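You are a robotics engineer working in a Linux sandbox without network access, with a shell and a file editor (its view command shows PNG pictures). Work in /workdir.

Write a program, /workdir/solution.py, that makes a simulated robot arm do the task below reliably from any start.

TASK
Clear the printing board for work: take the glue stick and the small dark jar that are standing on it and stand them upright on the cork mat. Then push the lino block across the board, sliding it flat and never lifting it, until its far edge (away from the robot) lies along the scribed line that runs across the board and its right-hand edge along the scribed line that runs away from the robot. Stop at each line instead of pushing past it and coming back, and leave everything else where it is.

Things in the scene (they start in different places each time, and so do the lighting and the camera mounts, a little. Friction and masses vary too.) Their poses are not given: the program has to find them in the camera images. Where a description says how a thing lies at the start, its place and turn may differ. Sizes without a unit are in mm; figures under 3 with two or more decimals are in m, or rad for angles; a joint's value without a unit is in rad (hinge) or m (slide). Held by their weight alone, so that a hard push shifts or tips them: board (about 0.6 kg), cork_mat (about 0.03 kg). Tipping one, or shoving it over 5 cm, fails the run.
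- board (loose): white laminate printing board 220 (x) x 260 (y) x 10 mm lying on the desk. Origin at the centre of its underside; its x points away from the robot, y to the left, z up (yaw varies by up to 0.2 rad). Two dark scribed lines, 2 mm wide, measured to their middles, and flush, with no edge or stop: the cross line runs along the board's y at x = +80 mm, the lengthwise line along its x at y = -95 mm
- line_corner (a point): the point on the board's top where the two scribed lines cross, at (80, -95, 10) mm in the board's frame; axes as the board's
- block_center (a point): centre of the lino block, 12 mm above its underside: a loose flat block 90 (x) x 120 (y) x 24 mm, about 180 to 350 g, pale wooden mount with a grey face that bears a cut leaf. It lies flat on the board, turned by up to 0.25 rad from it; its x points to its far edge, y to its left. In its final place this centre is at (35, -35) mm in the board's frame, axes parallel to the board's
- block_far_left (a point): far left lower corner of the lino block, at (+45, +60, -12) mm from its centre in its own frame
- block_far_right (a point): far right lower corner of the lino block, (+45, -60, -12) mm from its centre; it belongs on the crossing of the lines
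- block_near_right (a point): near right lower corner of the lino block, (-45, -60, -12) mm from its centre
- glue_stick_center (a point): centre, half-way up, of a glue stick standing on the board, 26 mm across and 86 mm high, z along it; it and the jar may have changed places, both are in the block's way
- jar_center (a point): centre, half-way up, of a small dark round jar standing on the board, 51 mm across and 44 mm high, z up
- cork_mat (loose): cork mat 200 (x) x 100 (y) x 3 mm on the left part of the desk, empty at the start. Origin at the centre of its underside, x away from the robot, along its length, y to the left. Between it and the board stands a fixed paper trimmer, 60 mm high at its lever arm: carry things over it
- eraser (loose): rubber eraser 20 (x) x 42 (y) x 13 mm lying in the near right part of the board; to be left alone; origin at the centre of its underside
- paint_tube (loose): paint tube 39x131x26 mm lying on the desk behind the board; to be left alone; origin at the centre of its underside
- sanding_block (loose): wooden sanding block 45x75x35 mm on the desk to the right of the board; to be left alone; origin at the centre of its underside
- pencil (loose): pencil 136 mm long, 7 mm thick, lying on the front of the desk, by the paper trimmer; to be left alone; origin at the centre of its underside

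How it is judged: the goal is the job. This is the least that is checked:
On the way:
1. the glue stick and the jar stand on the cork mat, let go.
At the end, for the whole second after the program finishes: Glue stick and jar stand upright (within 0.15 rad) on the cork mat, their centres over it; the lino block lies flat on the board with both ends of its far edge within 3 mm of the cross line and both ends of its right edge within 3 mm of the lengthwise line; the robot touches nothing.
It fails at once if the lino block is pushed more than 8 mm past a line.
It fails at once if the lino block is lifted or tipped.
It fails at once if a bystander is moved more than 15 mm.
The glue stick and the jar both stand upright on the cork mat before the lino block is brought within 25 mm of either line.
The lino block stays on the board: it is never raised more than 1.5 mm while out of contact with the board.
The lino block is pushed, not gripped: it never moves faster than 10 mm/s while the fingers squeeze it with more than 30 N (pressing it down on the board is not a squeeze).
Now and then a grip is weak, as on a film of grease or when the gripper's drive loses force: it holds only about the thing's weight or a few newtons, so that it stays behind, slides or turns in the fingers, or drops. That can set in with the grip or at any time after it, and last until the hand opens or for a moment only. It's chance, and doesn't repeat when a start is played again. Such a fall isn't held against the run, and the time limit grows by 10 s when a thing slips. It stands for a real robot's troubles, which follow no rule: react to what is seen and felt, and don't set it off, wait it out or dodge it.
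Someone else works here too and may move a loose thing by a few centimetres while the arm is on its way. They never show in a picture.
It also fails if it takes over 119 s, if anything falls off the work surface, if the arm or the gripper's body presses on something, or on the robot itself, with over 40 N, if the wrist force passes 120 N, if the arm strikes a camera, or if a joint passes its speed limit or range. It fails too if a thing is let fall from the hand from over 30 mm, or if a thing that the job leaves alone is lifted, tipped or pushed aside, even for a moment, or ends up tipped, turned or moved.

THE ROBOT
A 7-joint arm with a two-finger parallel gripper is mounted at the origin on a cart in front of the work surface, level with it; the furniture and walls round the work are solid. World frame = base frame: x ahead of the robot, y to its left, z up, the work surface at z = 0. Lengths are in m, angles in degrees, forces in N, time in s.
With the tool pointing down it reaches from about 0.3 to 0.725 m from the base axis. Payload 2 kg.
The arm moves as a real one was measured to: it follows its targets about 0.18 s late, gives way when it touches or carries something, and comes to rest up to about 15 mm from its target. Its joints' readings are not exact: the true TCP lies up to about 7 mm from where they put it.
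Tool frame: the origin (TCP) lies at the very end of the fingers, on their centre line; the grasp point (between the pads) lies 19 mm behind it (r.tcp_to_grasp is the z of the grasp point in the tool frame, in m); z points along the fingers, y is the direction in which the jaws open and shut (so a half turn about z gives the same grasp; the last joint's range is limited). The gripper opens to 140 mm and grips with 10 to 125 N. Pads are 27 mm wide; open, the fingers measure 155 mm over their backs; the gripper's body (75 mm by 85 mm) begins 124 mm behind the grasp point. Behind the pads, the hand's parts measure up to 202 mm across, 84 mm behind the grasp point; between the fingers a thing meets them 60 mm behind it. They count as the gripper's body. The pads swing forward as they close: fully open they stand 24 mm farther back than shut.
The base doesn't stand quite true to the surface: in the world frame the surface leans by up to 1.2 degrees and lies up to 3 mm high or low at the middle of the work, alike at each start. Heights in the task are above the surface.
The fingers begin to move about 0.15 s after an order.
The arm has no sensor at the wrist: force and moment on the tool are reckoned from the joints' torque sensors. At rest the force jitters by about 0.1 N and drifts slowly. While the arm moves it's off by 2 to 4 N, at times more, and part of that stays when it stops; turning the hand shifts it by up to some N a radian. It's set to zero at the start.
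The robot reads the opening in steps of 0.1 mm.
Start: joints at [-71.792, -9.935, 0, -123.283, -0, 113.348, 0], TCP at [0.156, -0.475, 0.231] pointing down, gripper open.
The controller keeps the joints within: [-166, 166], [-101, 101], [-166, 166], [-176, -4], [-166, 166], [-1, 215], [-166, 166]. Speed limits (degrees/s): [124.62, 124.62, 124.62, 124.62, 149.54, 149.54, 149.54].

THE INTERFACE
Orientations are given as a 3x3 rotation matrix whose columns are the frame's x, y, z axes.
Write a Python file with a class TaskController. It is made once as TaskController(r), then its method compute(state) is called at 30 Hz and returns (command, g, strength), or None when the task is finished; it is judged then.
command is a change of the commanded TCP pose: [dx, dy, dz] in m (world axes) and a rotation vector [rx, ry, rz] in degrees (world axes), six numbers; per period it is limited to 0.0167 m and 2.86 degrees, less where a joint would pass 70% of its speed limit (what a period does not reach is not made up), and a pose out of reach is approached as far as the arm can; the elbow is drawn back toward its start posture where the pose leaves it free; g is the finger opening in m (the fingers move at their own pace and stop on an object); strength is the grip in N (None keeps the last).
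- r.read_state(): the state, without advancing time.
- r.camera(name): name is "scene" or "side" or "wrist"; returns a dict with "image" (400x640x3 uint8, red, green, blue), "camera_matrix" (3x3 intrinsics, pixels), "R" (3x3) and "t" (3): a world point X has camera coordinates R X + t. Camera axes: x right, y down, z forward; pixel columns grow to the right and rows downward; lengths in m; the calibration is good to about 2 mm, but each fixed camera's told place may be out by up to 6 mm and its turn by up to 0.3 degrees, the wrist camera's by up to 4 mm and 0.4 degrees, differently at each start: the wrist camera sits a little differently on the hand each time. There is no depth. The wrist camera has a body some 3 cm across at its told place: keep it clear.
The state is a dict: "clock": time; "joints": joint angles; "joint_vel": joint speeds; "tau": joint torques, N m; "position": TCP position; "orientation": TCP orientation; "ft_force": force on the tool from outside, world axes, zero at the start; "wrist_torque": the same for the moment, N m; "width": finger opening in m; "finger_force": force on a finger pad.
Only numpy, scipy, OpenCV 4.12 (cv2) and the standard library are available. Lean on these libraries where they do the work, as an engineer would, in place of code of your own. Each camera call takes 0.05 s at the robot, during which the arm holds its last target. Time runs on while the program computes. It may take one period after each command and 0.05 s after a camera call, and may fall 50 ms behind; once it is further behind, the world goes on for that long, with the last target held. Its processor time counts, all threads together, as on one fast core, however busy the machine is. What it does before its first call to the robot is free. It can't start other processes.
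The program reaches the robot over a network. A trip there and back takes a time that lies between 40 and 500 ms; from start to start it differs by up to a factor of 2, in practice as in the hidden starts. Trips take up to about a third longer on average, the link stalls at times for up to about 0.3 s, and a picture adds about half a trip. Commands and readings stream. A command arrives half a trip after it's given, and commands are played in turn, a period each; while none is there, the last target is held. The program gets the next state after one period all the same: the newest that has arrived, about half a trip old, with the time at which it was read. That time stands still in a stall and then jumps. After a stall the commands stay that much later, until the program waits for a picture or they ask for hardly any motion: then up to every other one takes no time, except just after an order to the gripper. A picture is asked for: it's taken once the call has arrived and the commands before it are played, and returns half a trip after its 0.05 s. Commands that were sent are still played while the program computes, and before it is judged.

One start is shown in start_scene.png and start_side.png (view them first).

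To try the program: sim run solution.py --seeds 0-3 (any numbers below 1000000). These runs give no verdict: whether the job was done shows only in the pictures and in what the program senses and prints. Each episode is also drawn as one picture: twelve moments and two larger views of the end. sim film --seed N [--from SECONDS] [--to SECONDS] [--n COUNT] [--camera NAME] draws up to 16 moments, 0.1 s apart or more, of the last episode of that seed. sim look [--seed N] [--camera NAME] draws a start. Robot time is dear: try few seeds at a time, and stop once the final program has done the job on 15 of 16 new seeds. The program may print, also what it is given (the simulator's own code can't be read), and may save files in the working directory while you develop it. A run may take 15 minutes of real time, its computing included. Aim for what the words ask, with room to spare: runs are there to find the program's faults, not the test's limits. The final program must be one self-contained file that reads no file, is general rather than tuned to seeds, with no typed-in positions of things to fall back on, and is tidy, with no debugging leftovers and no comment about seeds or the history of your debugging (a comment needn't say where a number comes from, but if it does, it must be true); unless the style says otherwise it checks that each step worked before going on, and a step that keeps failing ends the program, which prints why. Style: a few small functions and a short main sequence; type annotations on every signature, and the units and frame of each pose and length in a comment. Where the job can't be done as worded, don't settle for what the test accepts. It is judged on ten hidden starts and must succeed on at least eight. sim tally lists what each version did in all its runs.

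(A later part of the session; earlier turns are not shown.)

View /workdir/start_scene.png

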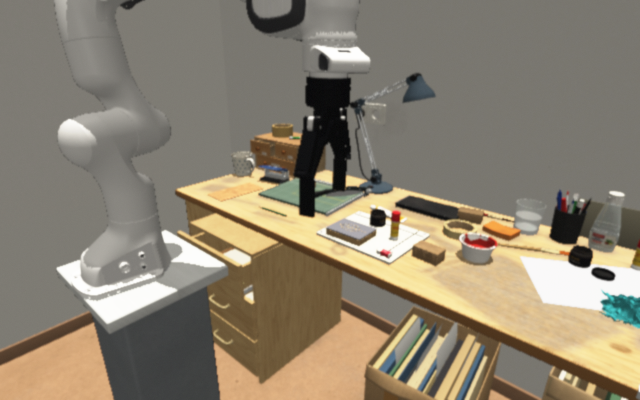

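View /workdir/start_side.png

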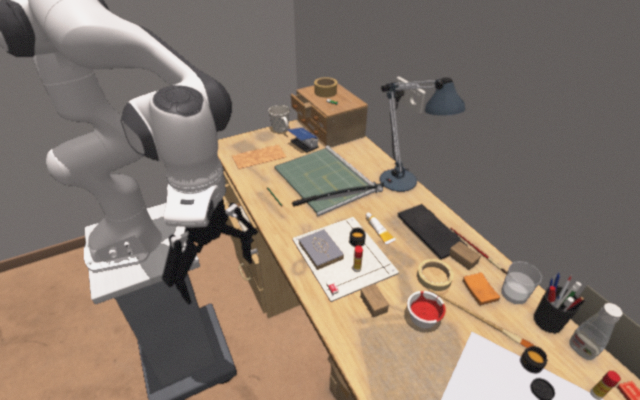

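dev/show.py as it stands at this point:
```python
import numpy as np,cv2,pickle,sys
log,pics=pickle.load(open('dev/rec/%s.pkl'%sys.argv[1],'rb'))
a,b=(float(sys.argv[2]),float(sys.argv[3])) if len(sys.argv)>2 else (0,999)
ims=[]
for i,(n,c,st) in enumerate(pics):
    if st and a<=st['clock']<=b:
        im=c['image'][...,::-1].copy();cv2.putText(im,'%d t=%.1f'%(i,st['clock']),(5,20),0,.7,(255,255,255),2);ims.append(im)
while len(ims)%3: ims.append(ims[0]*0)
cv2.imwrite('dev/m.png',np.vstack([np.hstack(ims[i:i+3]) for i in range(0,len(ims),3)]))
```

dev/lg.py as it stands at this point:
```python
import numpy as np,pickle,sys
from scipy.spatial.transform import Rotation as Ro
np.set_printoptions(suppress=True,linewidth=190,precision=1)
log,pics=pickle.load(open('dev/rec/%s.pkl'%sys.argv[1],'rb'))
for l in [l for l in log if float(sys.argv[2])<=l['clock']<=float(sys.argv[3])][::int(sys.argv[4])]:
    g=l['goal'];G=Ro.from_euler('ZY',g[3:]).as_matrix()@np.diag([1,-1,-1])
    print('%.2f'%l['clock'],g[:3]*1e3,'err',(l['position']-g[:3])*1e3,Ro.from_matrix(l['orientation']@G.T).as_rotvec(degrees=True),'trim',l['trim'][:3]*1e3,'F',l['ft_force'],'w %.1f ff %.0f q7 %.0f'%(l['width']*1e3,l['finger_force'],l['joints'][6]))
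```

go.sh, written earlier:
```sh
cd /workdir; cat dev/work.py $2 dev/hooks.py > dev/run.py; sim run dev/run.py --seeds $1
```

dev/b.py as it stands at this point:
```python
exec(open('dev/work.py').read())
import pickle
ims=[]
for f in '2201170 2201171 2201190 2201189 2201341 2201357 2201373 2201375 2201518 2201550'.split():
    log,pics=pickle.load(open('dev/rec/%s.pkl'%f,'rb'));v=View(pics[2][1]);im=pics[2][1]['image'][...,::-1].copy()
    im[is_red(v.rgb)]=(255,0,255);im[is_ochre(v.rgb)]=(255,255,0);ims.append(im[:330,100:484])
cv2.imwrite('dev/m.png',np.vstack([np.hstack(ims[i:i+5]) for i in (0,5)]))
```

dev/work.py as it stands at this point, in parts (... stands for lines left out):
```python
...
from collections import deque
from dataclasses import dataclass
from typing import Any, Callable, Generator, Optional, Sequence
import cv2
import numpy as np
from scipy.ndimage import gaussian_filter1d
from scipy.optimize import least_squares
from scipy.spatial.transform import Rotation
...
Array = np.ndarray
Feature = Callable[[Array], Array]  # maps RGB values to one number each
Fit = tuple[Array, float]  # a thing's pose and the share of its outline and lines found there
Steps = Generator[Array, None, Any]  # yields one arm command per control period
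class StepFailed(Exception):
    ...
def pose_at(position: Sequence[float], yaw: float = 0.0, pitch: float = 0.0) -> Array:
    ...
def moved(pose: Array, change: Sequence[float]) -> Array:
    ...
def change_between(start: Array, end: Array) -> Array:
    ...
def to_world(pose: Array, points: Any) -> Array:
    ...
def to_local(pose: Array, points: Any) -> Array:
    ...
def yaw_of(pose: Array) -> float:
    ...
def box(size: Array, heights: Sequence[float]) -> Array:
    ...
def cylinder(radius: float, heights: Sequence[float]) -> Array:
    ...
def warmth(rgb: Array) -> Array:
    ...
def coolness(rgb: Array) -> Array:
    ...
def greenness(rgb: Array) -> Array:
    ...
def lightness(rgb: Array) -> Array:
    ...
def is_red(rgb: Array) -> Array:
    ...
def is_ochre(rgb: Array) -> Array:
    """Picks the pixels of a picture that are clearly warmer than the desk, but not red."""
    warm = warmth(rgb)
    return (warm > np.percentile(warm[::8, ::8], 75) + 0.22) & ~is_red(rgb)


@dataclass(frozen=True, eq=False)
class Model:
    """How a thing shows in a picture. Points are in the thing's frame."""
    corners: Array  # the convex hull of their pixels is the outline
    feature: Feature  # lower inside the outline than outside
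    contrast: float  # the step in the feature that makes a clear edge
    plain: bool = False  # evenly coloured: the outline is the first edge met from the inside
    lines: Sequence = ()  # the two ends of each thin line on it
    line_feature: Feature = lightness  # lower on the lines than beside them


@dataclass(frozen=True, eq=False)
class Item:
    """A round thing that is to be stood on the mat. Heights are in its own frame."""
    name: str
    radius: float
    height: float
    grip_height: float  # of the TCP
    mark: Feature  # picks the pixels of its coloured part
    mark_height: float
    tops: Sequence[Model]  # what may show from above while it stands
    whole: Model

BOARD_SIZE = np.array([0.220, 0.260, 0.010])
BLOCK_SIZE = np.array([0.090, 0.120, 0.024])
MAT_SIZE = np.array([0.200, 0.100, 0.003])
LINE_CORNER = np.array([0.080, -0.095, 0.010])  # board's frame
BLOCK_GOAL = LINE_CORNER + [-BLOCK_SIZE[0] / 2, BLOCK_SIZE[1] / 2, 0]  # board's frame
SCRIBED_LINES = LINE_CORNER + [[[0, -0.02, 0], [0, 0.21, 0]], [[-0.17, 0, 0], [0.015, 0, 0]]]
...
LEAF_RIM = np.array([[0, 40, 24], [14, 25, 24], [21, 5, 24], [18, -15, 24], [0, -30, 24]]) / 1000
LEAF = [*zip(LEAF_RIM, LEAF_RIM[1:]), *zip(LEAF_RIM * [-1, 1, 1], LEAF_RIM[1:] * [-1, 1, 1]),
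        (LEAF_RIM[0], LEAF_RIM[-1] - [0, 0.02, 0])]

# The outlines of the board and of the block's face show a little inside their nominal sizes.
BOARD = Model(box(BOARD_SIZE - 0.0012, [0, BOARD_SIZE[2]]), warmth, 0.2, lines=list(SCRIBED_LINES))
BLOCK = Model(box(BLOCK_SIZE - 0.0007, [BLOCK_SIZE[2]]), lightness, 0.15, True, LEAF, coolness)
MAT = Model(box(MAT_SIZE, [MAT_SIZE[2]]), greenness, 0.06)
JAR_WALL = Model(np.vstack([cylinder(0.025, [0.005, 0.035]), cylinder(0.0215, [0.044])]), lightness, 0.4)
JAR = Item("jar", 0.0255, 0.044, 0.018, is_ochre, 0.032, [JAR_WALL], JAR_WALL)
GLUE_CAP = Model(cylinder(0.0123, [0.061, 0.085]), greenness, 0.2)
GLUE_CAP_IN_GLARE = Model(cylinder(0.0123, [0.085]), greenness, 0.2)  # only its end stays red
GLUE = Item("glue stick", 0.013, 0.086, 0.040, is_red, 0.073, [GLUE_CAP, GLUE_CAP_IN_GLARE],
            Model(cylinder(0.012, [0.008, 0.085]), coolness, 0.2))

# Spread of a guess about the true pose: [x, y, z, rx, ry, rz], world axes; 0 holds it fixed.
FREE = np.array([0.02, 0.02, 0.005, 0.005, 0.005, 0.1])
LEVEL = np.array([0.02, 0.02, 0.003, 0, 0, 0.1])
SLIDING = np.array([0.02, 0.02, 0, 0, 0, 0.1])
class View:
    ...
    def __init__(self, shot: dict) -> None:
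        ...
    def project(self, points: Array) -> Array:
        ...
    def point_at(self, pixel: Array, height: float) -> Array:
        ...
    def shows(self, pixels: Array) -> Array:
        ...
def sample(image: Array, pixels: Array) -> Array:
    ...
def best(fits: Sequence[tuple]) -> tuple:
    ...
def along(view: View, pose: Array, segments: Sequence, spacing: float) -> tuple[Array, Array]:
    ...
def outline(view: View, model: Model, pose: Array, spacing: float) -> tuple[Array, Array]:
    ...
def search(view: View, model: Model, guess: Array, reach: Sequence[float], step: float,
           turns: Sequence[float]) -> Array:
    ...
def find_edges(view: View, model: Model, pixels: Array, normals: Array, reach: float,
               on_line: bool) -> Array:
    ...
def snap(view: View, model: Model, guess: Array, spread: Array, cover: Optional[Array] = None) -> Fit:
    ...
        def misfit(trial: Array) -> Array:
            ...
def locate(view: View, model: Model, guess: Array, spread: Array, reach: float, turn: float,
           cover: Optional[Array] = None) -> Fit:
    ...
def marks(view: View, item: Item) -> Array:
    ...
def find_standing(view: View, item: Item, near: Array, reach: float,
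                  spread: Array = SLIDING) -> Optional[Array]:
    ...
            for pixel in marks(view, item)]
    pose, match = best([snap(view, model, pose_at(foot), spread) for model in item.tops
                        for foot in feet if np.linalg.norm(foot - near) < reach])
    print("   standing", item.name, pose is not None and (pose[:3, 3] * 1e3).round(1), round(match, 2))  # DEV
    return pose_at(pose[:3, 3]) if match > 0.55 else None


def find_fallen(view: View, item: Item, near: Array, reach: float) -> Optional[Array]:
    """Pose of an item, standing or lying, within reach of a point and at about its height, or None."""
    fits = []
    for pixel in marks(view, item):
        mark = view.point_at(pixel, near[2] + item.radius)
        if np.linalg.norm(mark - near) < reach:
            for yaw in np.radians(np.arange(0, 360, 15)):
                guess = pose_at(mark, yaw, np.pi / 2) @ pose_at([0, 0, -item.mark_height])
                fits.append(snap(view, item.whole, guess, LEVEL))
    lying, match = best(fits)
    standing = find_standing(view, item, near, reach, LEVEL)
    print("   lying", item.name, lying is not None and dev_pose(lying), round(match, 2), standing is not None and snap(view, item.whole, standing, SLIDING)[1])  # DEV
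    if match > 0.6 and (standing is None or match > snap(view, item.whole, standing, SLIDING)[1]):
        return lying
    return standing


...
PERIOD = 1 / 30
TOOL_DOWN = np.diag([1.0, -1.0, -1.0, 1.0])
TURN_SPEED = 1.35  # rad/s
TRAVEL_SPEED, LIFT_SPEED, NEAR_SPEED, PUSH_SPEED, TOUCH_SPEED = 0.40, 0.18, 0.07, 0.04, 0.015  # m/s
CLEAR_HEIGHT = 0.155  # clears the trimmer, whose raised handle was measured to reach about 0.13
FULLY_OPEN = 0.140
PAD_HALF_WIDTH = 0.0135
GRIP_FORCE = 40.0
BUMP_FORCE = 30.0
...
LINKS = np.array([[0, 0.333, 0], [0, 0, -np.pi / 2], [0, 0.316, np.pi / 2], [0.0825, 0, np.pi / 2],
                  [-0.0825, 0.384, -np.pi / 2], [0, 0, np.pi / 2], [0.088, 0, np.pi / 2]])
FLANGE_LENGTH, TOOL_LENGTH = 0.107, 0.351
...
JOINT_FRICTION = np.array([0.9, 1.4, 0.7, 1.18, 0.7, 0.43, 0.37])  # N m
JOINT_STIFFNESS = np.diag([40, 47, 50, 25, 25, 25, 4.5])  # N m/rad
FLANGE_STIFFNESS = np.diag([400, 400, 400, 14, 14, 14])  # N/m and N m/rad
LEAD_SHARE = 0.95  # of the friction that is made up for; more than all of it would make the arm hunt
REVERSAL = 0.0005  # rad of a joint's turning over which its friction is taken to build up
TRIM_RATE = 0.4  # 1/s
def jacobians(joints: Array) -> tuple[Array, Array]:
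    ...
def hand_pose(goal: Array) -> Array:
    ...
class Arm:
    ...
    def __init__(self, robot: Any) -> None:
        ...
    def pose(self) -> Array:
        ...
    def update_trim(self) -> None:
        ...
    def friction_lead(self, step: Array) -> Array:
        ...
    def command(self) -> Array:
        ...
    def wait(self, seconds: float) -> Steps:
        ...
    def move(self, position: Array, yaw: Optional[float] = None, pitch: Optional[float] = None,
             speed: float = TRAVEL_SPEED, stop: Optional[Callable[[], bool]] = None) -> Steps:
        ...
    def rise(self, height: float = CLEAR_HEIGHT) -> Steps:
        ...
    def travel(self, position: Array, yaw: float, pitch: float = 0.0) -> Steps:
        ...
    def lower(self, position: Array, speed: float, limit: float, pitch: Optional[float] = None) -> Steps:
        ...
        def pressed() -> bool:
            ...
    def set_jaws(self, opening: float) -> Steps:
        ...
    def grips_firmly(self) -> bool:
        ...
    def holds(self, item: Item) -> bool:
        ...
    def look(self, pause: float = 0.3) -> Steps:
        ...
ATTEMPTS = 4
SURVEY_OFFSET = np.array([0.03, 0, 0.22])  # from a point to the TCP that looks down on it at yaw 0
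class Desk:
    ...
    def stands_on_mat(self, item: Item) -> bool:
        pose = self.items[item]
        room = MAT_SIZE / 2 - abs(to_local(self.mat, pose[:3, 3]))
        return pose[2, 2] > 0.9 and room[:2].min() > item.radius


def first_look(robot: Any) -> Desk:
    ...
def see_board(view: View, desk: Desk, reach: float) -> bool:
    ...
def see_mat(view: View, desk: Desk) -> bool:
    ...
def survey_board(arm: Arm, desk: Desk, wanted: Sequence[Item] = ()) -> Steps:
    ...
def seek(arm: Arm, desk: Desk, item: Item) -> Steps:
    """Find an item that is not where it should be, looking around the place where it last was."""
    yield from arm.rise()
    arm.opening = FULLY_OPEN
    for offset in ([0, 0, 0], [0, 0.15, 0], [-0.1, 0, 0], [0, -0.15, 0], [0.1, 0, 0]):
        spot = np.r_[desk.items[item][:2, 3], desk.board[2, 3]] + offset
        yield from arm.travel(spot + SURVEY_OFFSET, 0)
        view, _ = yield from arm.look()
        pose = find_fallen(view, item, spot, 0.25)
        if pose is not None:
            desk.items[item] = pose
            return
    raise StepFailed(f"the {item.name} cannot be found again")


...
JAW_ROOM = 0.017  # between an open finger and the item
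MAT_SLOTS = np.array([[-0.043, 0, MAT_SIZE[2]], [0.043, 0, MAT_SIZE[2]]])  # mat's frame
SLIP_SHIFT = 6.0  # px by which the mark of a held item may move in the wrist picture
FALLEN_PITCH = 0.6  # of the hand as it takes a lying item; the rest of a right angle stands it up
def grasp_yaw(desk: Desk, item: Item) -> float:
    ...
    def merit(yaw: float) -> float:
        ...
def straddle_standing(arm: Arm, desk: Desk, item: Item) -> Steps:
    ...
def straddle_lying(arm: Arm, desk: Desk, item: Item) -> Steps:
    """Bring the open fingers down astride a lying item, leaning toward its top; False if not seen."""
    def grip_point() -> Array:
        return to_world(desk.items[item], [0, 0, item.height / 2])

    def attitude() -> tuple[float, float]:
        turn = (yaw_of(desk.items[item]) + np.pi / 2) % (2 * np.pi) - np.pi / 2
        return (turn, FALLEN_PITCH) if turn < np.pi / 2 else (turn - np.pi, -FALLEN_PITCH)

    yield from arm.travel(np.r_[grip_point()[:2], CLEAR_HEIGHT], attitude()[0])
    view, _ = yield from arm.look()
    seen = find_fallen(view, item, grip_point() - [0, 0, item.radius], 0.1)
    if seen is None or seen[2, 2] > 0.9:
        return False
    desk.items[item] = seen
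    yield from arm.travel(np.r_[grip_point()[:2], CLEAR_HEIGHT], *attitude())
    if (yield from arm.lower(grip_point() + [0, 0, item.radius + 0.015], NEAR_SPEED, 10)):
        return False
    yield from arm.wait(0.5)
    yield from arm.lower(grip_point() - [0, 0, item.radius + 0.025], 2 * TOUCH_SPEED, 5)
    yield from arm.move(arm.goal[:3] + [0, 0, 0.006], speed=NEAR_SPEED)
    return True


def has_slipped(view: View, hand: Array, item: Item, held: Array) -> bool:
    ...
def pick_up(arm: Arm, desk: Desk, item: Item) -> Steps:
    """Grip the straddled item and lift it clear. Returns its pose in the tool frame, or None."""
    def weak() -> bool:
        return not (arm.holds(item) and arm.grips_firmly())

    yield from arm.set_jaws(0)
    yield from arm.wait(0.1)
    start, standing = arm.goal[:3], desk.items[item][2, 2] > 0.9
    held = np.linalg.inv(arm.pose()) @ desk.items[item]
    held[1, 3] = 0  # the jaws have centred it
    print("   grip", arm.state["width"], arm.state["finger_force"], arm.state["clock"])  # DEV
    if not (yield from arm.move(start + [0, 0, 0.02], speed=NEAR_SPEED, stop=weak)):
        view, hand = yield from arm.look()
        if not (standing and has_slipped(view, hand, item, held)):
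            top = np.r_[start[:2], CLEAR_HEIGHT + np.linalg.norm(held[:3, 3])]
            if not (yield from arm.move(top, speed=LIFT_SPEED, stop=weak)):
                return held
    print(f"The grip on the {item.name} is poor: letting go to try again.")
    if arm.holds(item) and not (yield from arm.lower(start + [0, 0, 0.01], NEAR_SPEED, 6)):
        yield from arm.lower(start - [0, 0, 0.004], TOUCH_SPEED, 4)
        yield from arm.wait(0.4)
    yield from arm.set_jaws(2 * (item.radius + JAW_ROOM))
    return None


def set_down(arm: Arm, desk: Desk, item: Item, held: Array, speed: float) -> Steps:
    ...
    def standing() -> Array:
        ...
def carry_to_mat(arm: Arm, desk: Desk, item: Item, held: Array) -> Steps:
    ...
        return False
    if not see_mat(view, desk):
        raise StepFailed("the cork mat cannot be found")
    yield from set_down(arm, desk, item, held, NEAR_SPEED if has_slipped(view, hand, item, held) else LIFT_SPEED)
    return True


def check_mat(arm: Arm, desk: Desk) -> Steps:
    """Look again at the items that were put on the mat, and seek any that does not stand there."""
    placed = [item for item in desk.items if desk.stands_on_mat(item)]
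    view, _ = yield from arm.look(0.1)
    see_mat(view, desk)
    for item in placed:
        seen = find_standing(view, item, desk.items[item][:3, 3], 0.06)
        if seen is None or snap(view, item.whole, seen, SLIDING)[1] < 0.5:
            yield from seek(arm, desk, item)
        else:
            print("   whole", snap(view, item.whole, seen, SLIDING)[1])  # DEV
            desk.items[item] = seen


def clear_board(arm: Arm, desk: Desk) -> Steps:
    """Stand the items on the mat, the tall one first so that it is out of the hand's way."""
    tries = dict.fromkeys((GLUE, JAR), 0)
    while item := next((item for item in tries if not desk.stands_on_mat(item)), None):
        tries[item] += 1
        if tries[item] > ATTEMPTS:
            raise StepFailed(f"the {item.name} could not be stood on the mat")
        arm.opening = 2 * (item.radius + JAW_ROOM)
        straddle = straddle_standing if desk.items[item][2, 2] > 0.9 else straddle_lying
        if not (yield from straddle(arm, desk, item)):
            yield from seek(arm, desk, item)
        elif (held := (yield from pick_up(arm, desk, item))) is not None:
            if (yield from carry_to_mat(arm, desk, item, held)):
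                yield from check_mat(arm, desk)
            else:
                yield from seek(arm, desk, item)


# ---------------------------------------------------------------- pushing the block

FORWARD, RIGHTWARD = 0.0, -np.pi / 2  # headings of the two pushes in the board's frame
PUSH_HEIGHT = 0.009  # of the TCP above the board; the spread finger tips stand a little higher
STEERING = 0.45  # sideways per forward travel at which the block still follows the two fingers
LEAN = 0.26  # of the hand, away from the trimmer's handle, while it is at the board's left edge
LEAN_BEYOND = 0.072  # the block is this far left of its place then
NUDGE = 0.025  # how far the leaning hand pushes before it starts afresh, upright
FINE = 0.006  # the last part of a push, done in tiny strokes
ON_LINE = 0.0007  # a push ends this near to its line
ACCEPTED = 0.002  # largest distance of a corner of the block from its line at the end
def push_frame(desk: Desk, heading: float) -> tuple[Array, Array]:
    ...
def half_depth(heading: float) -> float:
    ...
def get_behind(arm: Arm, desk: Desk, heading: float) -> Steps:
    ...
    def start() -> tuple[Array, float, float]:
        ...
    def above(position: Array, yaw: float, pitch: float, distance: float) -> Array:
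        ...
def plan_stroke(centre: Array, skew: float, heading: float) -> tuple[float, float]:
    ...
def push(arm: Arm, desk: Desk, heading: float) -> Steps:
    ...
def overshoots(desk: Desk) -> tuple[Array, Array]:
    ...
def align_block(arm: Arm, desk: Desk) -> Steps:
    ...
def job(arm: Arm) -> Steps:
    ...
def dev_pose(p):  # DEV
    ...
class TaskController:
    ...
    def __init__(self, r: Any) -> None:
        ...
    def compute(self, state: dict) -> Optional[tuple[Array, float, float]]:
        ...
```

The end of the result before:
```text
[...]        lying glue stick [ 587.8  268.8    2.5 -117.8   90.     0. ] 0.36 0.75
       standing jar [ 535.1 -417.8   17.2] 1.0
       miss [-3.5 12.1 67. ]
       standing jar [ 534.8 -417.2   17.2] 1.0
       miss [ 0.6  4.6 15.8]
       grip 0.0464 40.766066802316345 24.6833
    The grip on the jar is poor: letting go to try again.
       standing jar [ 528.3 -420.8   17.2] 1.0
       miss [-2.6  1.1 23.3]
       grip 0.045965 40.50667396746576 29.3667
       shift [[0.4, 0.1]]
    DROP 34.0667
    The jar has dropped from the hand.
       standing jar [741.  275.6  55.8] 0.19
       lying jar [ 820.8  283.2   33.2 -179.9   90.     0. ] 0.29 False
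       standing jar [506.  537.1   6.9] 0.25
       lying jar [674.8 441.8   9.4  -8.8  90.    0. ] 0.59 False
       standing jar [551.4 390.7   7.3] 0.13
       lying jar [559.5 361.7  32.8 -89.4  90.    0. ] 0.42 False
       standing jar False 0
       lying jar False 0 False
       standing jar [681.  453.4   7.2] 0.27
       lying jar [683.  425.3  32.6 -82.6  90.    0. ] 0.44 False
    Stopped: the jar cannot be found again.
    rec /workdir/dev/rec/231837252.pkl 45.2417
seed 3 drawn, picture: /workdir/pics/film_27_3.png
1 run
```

```bash
cd /workdir; python3 dev/show.py 231837252 13 50; python3 dev/lg.py 231837252 24.5 29 3 | cut -c1-55,105-
```

View /workdir/dev/m.png

```text
24.52 [ 532.1 -421.1   35.2] err [-0.7 -2.6  0.4] [ 0.2.5] w 58.4 ff 0 q7 9
24.62 [ 532.1 -421.1   35.2] err [-0.1 -2.7  2.2] [ 0.1.7] w 46.4 ff 41 q7 9
24.71 [ 532.1 -421.1   35.3] err [-0.1 -2.1  2.2] [ 0.1.5] w 46.4 ff 41 q7 9
24.81 [ 532.1 -421.1   36.8] err [-1.  -1.1 -0.5] [ 0.2.8] w 46.4 ff 41 q7 9
24.91 [ 532.1 -421.1   39.4] err [-1.2 -0.9 -3.3] [ 0.2.2] w 47.7 ff 19 q7 9
25.02 [ 532.1 -421.1   40. ] err [-1.4 -0.7 -4.2] [ 0.2.9] w 48.7 ff 6 q7 9
25.12 [ 532.1 -421.1   42.3] err [-1.4 -0.8 -6.4] [ 0.2.8] w 48.7 ff 6 q7 9
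25.21 [ 532.1 -421.1   44.5] err [-1.9 -0.9 -8.4] [ 0.1.2] w 48.7 ff 6 q7 10
25.32 [ 532.1 -421.1   45.2] err [-4.  -2.4 -7.9] [-0.2.1] w 48.7 ff 6 q7 10
25.42 [ 532.1 -421.1   45.1] err [-4.9 -3.8 -5.4] [-0.5.8] w 46.0 ff 42 q7 11
25.52 [ 532.1 -421.1   44.5] err [-6.  -4.7 -2.6] [-0.7.7] w 46.0 ff 42 q7 11
25.62 [ 532.1 -421.1   43.2] err [-6.9 -5.1  0.1] [-0.8.2] w 46.0 ff 42 q7 12
25.70 [ 532.1 -421.1   41.8] err [-7.1 -5.2  2.5] [-0.9. ] w 46.0 ff 42 q7 12
25.82 [ 532.1 -421.1   40.3] err [-6.8 -5.1  4.6] [-0.9. ] w 46.0 ff 42 q7 13
25.91 [ 532.1 -421.1   38.9] err [-6.6 -4.8  6. ] [-0.9.6] w 46.0 ff 42 q7 13
26.02 [ 532.1 -421.1   37.4] err [-6.2 -4.2  6.8] [-0.9.4] w 46.0 ff 42 q7 13
26.12 [ 532.1 -421.1   36. ] err [-5.6 -3.6  6.8] [-0.8.1] w 46.0 ff 42 q7 13
26.22 [ 532.1 -421.1   34.6] err [-4.9 -2.9  6.4] [-0.8.7] w 46.0 ff 42 q7 13
26.32 [ 532.1 -421.1   33.1] err [-4.2 -2.3  6. ] [-0.7.6] w 46.0 ff 42 q7 13
26.41 [ 532.1 -421.1   38.8] err [-3.6 -2.4  0.1] [-0.7.1] w 46.0 ff 42 q7 13
26.52 [ 532.1 -421.1   38.8] err [-3.  -2.3  0.1] [-0.7.9] w 46.0 ff 42 q7 13
26.62 [ 532.1 -421.1   38.8] err [-2.6 -2.3 -0. ] [-0.6.2] w 46.0 ff 42 q7 13
26.72 [ 532.1 -421.1   38.8] err [-2.4 -2.4  0.1] [-0.6.9] w 46.0 ff 42 q7 13
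26.80 [ 532.1 -421.1   38.8] err [-2.5 -2.2  0.2] [-0.6.1] w 46.0 ff 42 q7 13
26.91 [ 532.1 -421.1   38.8] err [-2.6 -2.   0.2] [-0.6.8] w 46.0 ff 42 q7 13
27.01 [ 532.1 -421.1   38.8] err [-2.6 -1.9  0.2] [-0.6. ] w 46.0 ff 42 q7 13
27.12 [ 532.1 -421.1   38.8] err [-2.5 -1.7  0.2] [-0.5.9] w 46.0 ff 42 q7 13
27.21 [ 532.1 -421.1   38.8] err [-2.3 -1.5  0.2] [-0.5.6] w 51.9 ff 0 q7 13
27.30 [ 532.1 -421.1   38.8] err [-2.1 -1.5  0.6] [-0.6.6] w 74.7 ff 0 q7 13
27.40 [ 532.1 -421.1   38.8] err [-1.7 -1.4  1.2] [-0.6.8] w 85.0 ff 0 q7 13
27.49 [ 532.1 -421.1   38.8] err [-1.5 -1.3  1.6] [-0.6.1] w 85.0 ff 0 q7 13
27.62 [ 532.1 -421.1   38.8] err [-1.4 -1.2  1.8] [-0.5.5] w 85.0 ff 0 q7 13
27.72 [ 532.1 -421.1   38.8] err [-1.4 -1.2  1.8] [-0.5.6] w 85.0 ff 0 q7 13
28.26 [ 532.1 -421.1   38.8] err [-1.  -0.8  1.7] [-0.4.4] w 85.0 ff 0 q7 13
28.36 [ 531.4 -420.8   38.8] err [-0.3 -1.1  1.7] [-0.4.2] w 85.0 ff 0 q7 13
28.44 [ 530.2 -420.3   38.8] err [ 0.8 -1.6  1.7] [-0.4.4] w 85.0 ff 0 q7 13
28.57 [ 529.6 -420.    38.8] err [ 1.5 -1.9  1.7] [-0.4.4] w 85.0 ff 0 q7 13
28.67 [ 529.5 -420.    38.8] err [ 1.6 -1.9  1.7] [-0.4.2] w 85.0 ff 0 q7 13
28.77 [ 529.5 -420.    38.8] err [ 1.4 -1.8  1.6] [-0.4.3] w 85.0 ff 0 q7 13
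28.87 [ 529.5 -420.    38.8] err [ 0.9 -1.6  1. ] [-0.3.4] w 85.0 ff 0 q7 12
28.97 [ 529.5 -420.    38.8] err [ 0.2 -1.6  0.5] [-0.2.4] w 85.0 ff 0 q7 12
```

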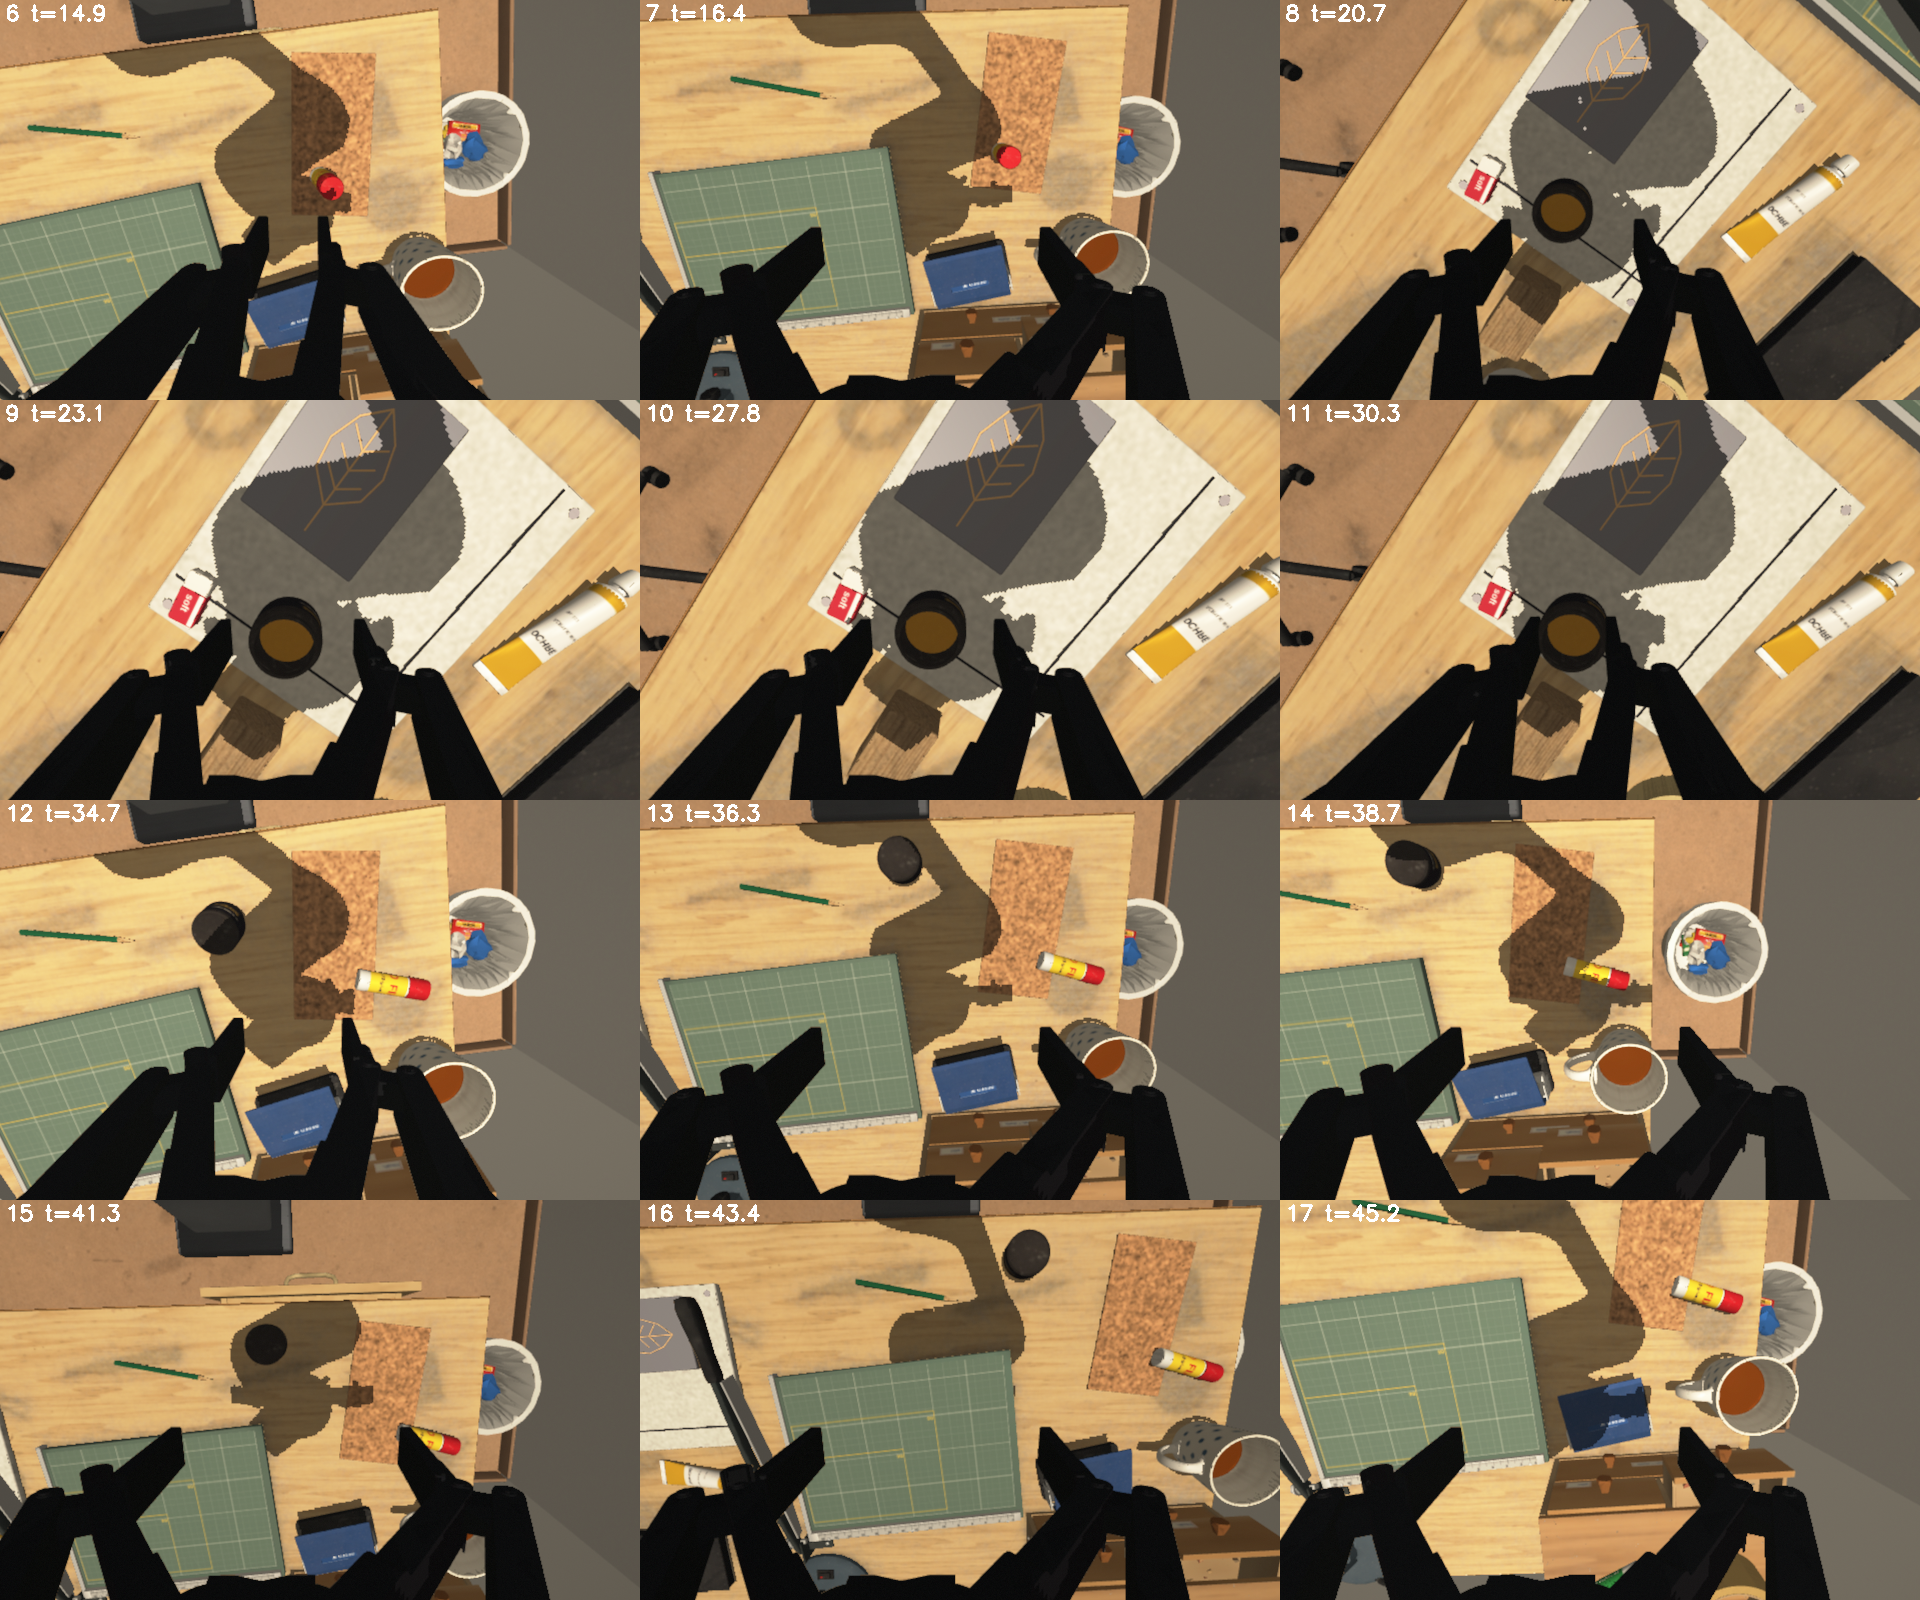

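```bash
cd /workdir; python3 - <<'E'
s=open('dev/work.py').read()
def rep(a,b):
    global s
    assert s.count(a)==1,(s.count(a),a)
    s=s.replace(a,b)
def between(a,b,new):
    global s
    i=s.index(a);j=s.index(b,i);s=s[:i]+new+s[j:]
rep("    whole: Model\n","")
between("JAR = Item","\n# Spread",'''GLUE_BODY = Model(cylinder(0.012, [0.012, 0.085]), coolness, 0.2)  # without its white foot
GLUE_CAP = Model(cylinder(0.0123, [0.061, 0.085]), greenness, 0.2)
GLUE_CAP_IN_GLARE = Model(cylinder(0.0123, [0.085]), greenness, 0.2)  # only its end stays red
JAR = Item("jar", 0.0255, 0.044, 0.018, is_ochre, 0.032, [JAR_WALL])
GLUE = Item("glue stick", 0.013, 0.086, 0.040, is_red, 0.073, [GLUE_CAP, GLUE_CAP_IN_GLARE])
''')
between("def find_fallen","\n\n# ------",'''def find_released(view: View, item: Item, near: Array, reach: float) -> Optional[Array]:
    """As find_standing, but at a less certain height, and the glue stick may be lying."""
    standing = find_standing(view, item, near, reach, LEVEL)
    if item is not GLUE:
        return standing
    fits = [] if standing is None else [(standing, snap(view, GLUE_BODY, standing, SLIDING)[1])]
    print("   body", best(fits)[1])  # DEV
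    if best(fits)[1] > 0.65:
        return standing
    for pixel in marks(view, GLUE):
        cap = view.point_at(pixel, near[2] + GLUE.radius)
        if np.linalg.norm(cap - near) < reach + GLUE.mark_height:
            guesses = [pose_at(cap, yaw, np.pi / 2) @ pose_at([0, 0, -GLUE.mark_height])
                       for yaw in np.radians(np.arange(0, 360, 15))]
            fits += [snap(view, GLUE_BODY, guess, LEVEL) for guess in guesses]
    pose, match = best(fits)
    print("   lying", pose is not None and (pose[:3, 2:] * 1e3).T.round().tolist(), round(match, 2))  # DEV
    return pose if match > 0.6 else standing
''')
s=s.replace("find_fallen","find_released")
between("def check_mat","\n\n# ------",'''def check_mat(arm: Arm, desk: Desk) -> Steps:
    """Look again at the mat and at the items believed to stand on it."""
    placed = [item for item in desk.items if desk.stands_on_mat(item)]
    view, _ = yield from arm.look(0.1)
    see_mat(view, desk)
    for item in placed:
        seen = find_released(view, item, desk.items[item][:3, 3], 0.06)
        if seen is None:
            yield from seek(arm, desk, item)
        else:
            desk.items[item] = seen


def transfer(arm: Arm, desk: Desk, item: Item) -> Steps:
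    """One try at taking an item to the mat; afterwards the desk tells where it is."""
    arm.opening = 2 * (item.radius + JAW_ROOM)
    straddle = straddle_standing if is_upright(desk.items[item]) else straddle_lying
    if not (yield from straddle(arm, desk, item)):
        yield from seek(arm, desk, item)
    elif (held := (yield from pick_up(arm, desk, item))) is not None:
        if not (yield from carry_to_mat(arm, desk, item, held)):
            yield from seek(arm, desk, item)
    if desk.stands_on_mat(item):
        yield from check_mat(arm, desk)


def clear_board(arm: Arm, desk: Desk) -> Steps:
    """Stand the items on the mat, the tall one first so that it is out of the hand's way."""
    tries = dict.fromkeys((GLUE, JAR), 0)
    while item := next((item for item in tries if not desk.stands_on_mat(item)), None):
        tries[item] += 1
        if tries[item] > ATTEMPTS:
            raise StepFailed(f"the {item.name} could not be stood on the mat")
        yield from transfer(arm, desk, item)
''')
rep("def box(",'''def is_upright(pose: Array) -> bool:
    return pose[2, 2] > 0.9


def box(''')
rep("pose[2, 2] > 0.9 and room","is_upright(pose) and room")
rep("seen[2, 2] > 0.9","is_upright(seen)")
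rep("desk.items[item][2, 2] > 0.9","is_upright(desk.items[item])")
rep('''    if arm.holds(item) and not (yield from arm.lower(start + [0, 0, 0.01], NEAR_SPEED, 6)):
        yield from arm.lower(start - [0, 0, 0.004], TOUCH_SPEED, 4)
        yield from arm.wait(0.4)
''','''    if arm.holds(item):
        yield from arm.lower(start - [0, 0, 0.002], NEAR_SPEED, 5)
        yield from arm.wait(0.5)
''')
rep('raise StepFailed(f"the {item.name} cannot be found again")','raise StepFailed(f"the {item.name} is lost, or lies so that it cannot be taken up again")')
open('dev/work.py','w').write(s)
E
sed 's/Y1/np.random.default_rng(int(desk_seed()*1e6)).choice([-.3,-.1,0.,.1])/;s/Y2/9/' dev/drop.py > /dev/null
cat > dev/d1.py <<'E'

_carry=carry_to_mat; _done=set()
def carry_to_mat(arm,desk,item,held):
    g=_carry(arm,desk,item,held); y0=arm.goal[1]; at=y0+[.1,.3,.4,.5][int(abs(desk.board[0,3])*1e5)%4]; n=0
    while True:
        try: c=next(g)
        except StopIteration as e: return e.value
        if item is GLUE and item not in _done and arm.goal[1]>at:
            _done.add(item); arm.opening=2.9*item.radius; print('DROP',arm.state['clock'],at)
        yield c
_t=transfer
def transfer(arm,desk,item):
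    if item is JAR: raise StepFailed('glue done')
    yield from _t(arm,desk,item)
E
bash dev/go.sh 12-15 dev/d1.py | grep -v -e '  board' -e printed
```

```text
seed 12: ran (18.9 s, 0.34 s of it while the program computed)
  peaks (forces smoothed over 0.04 s; joint_speed as a share of its limit): {'wrist_N': 39.52, 'joint_speed': 0.39}
       standing glue stick [ 521.1 -405.1   17.9] 1.0
       standing jar [ 584.2 -332.3   17.9] 1.0
       standing glue stick [ 517.7 -404.8   17.9] 1.0
       miss [  0.3  -8.3 112.8]
       standing glue stick [ 517.1 -404.5   17.9] 1.0
       miss [ 0.6 -2.5 36.9]
       grip 0.024505 39.00015080842422 9.05
       shift [[-1.2, 0.9]]
    DROP 12.0833 -0.30248307965333643
    The glue stick has dropped from the hand.
       standing glue stick [ 415.3 -508.9 -280.4] 0.67
       body 0.7333333333333333
    Stopped: the hand has run into something.
    rec /workdir/dev/rec/233954318.pkl 17.4333
seed 13: ran (43.66 s, 0.83 s of it while the program computed)
  peaks (forces smoothed over 0.04 s; joint_speed as a share of its limit): {'wrist_N': 18.39, 'joint_speed': 0.68}; upsets: ['cork_mat was moved 32 mm at 14.7 s']
       standing glue stick [ 548.  -414.2   17.5] 1.0
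       standing jar [ 607.7 -312.4   17.5] 1.0
       standing glue stick [ 542.9 -416.5   17.5] 1.0
       miss [  3.8  -4.9 112.4]
       standing glue stick [ 542.7 -416.5   17.5] 1.0
       miss [ 2.6 -0.3 37. ]
       grip 0.024505 38.921967974019935 10.0083
       shift [[3.3, 1.0]]
    DROP 14.1333 0.08542672581548738
    The glue stick has dropped from the hand.
       standing glue stick [374.5 238.8 -39.2] 0.75
       body 0.3888888888888889
       lying [[-756.0, 654.0, 0.0], [418.0, 208.0, -13.0]] 0.85
       standing glue stick [370.9 257.3 -26.5] 0.62
       body 0.43333333333333335
       lying [[-761.0, 649.0, 0.0], [430.0, 204.0, 10.0]] 0.94
       grip 0.02291 40.26671363040805 26.4083
       mat [475.6 311.1   1.3   0.    0.  -10.4] 0.89
       shift [[3.0, 2.2]]
       touched True [-6.1 -4.4 -2.3] 37.075
       mat [474.8 313.7   2.4   0.    0.  -10.3] 0.82
       standing glue stick [422.6 321.2   5. ] 1.0
       body 1.0
    Stopped: glue done.
    rec /workdir/dev/rec/233953504.pkl 41.6333
seed 14: ran (42.79 s, 0.86 s of it while the program computed)
  peaks (forces smoothed over 0.04 s; joint_speed as a share of its limit): {'wrist_N': 5.61, 'joint_speed': 0.68}
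       standing glue stick [ 581.5 -315.    16.4] 1.0
       standing jar [ 527.3 -431.5   16.4] 1.0
       standing glue stick [ 582.  -315.2   16.4] 1.0
       miss [  4.2 -10.6 112.5]
       standing glue stick [ 581.6 -314.9   16.4] 1.0
       miss [ 0.7 -3.7 37.1]
       grip 0.024505 39.11768399295397 9.2
       shift [[1.5, 1.1]]
    DROP 13.3083 0.18823353314088098
    The glue stick has dropped from the hand.
       standing glue stick [481.7 315.7 -72.4] 0.73
       body 0.42857142857142855
       lying [[-302.0, 953.0, 0.0], [504.0, 244.0, 6.0]] 0.98
       standing glue stick [483.1 313.8 -38.2] 0.54
       body 0
       lying [[-301.0, 954.0, 0.0], [505.0, 240.0, 9.0]] 0.96
       grip 0.022185 40.0824362738058 25.0417
       mat [482.8 308.9   0.1   0.    0.    5.4] 0.84
       shift [[1.0, 4.2]]
       touched True [-1.   0.4 -8.2] 36.3583
       mat [482.  311.5   1.9   0.    0.    5.4] 0.86
       standing glue stick [440.  301.1   2.7] 1.0
       body 0.96875
    Stopped: glue done.
    rec /workdir/dev/rec/233949459.pkl 40.9583
seed 15: ran (44.45 s, 0.95 s of it while the program computed)
  peaks (forces smoothed over 0.04 s; joint_speed as a share of its limit): {'wrist_N': 10.02, 'joint_speed': 0.68}
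       standing glue stick [ 592.3 -329.8   18.2] 1.0
       standing jar [ 509.1 -441.7   18.2] 1.0
       standing glue stick [ 591.4 -329.7   18.2] 1.0
       miss [  2.3 -10.9 112.6]
       standing glue stick [ 590.5 -329.6   18.2] 1.0
       miss [-0.2 -4.  37. ]
       grip 0.024505 38.9193918932142 9.9
       shift [[-6.7, 1.4]]
    DROP 14.0417 0.17392742745808293
    The glue stick has dropped from the hand.
       standing glue stick [497.7 357.9 -40.4] 0.79
       body 0.5
       lying [[-79.0, 997.0, 0.0], [508.0, 305.0, -16.0]] 0.84
       standing glue stick [500.1 375.6 -28.3] 0.54
       body 0
       lying [[-79.0, 997.0, 0.0], [504.0, 295.0, 11.0]] 0.96
       grip 0.02233 40.530816642567515 26.5833
       mat [490.9 252.1   2.5   0.    0.   -2.4] 0.84
       shift [[-7.7, 3.4]]
       touched True [ 0.7  2.2 -5.3] 37.9
       mat [490.4 254.4   4.4   0.    0.   -2.4] 0.85
       standing glue stick [449.6 245.4   1.7] 1.0
       body 0.8125
    Stopped: glue done.
    rec /workdir/dev/rec/233954368.pkl 42.4917
seed 12 drawn, picture: /workdir/pics/film_31_12.png
seed 13 drawn, picture: /workdir/pics/film_31_13.png
seed 14 drawn, picture: /workdir/pics/film_31_14.png
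seed 15 drawn, picture: /workdir/pics/film_31_15.png
4 run
```

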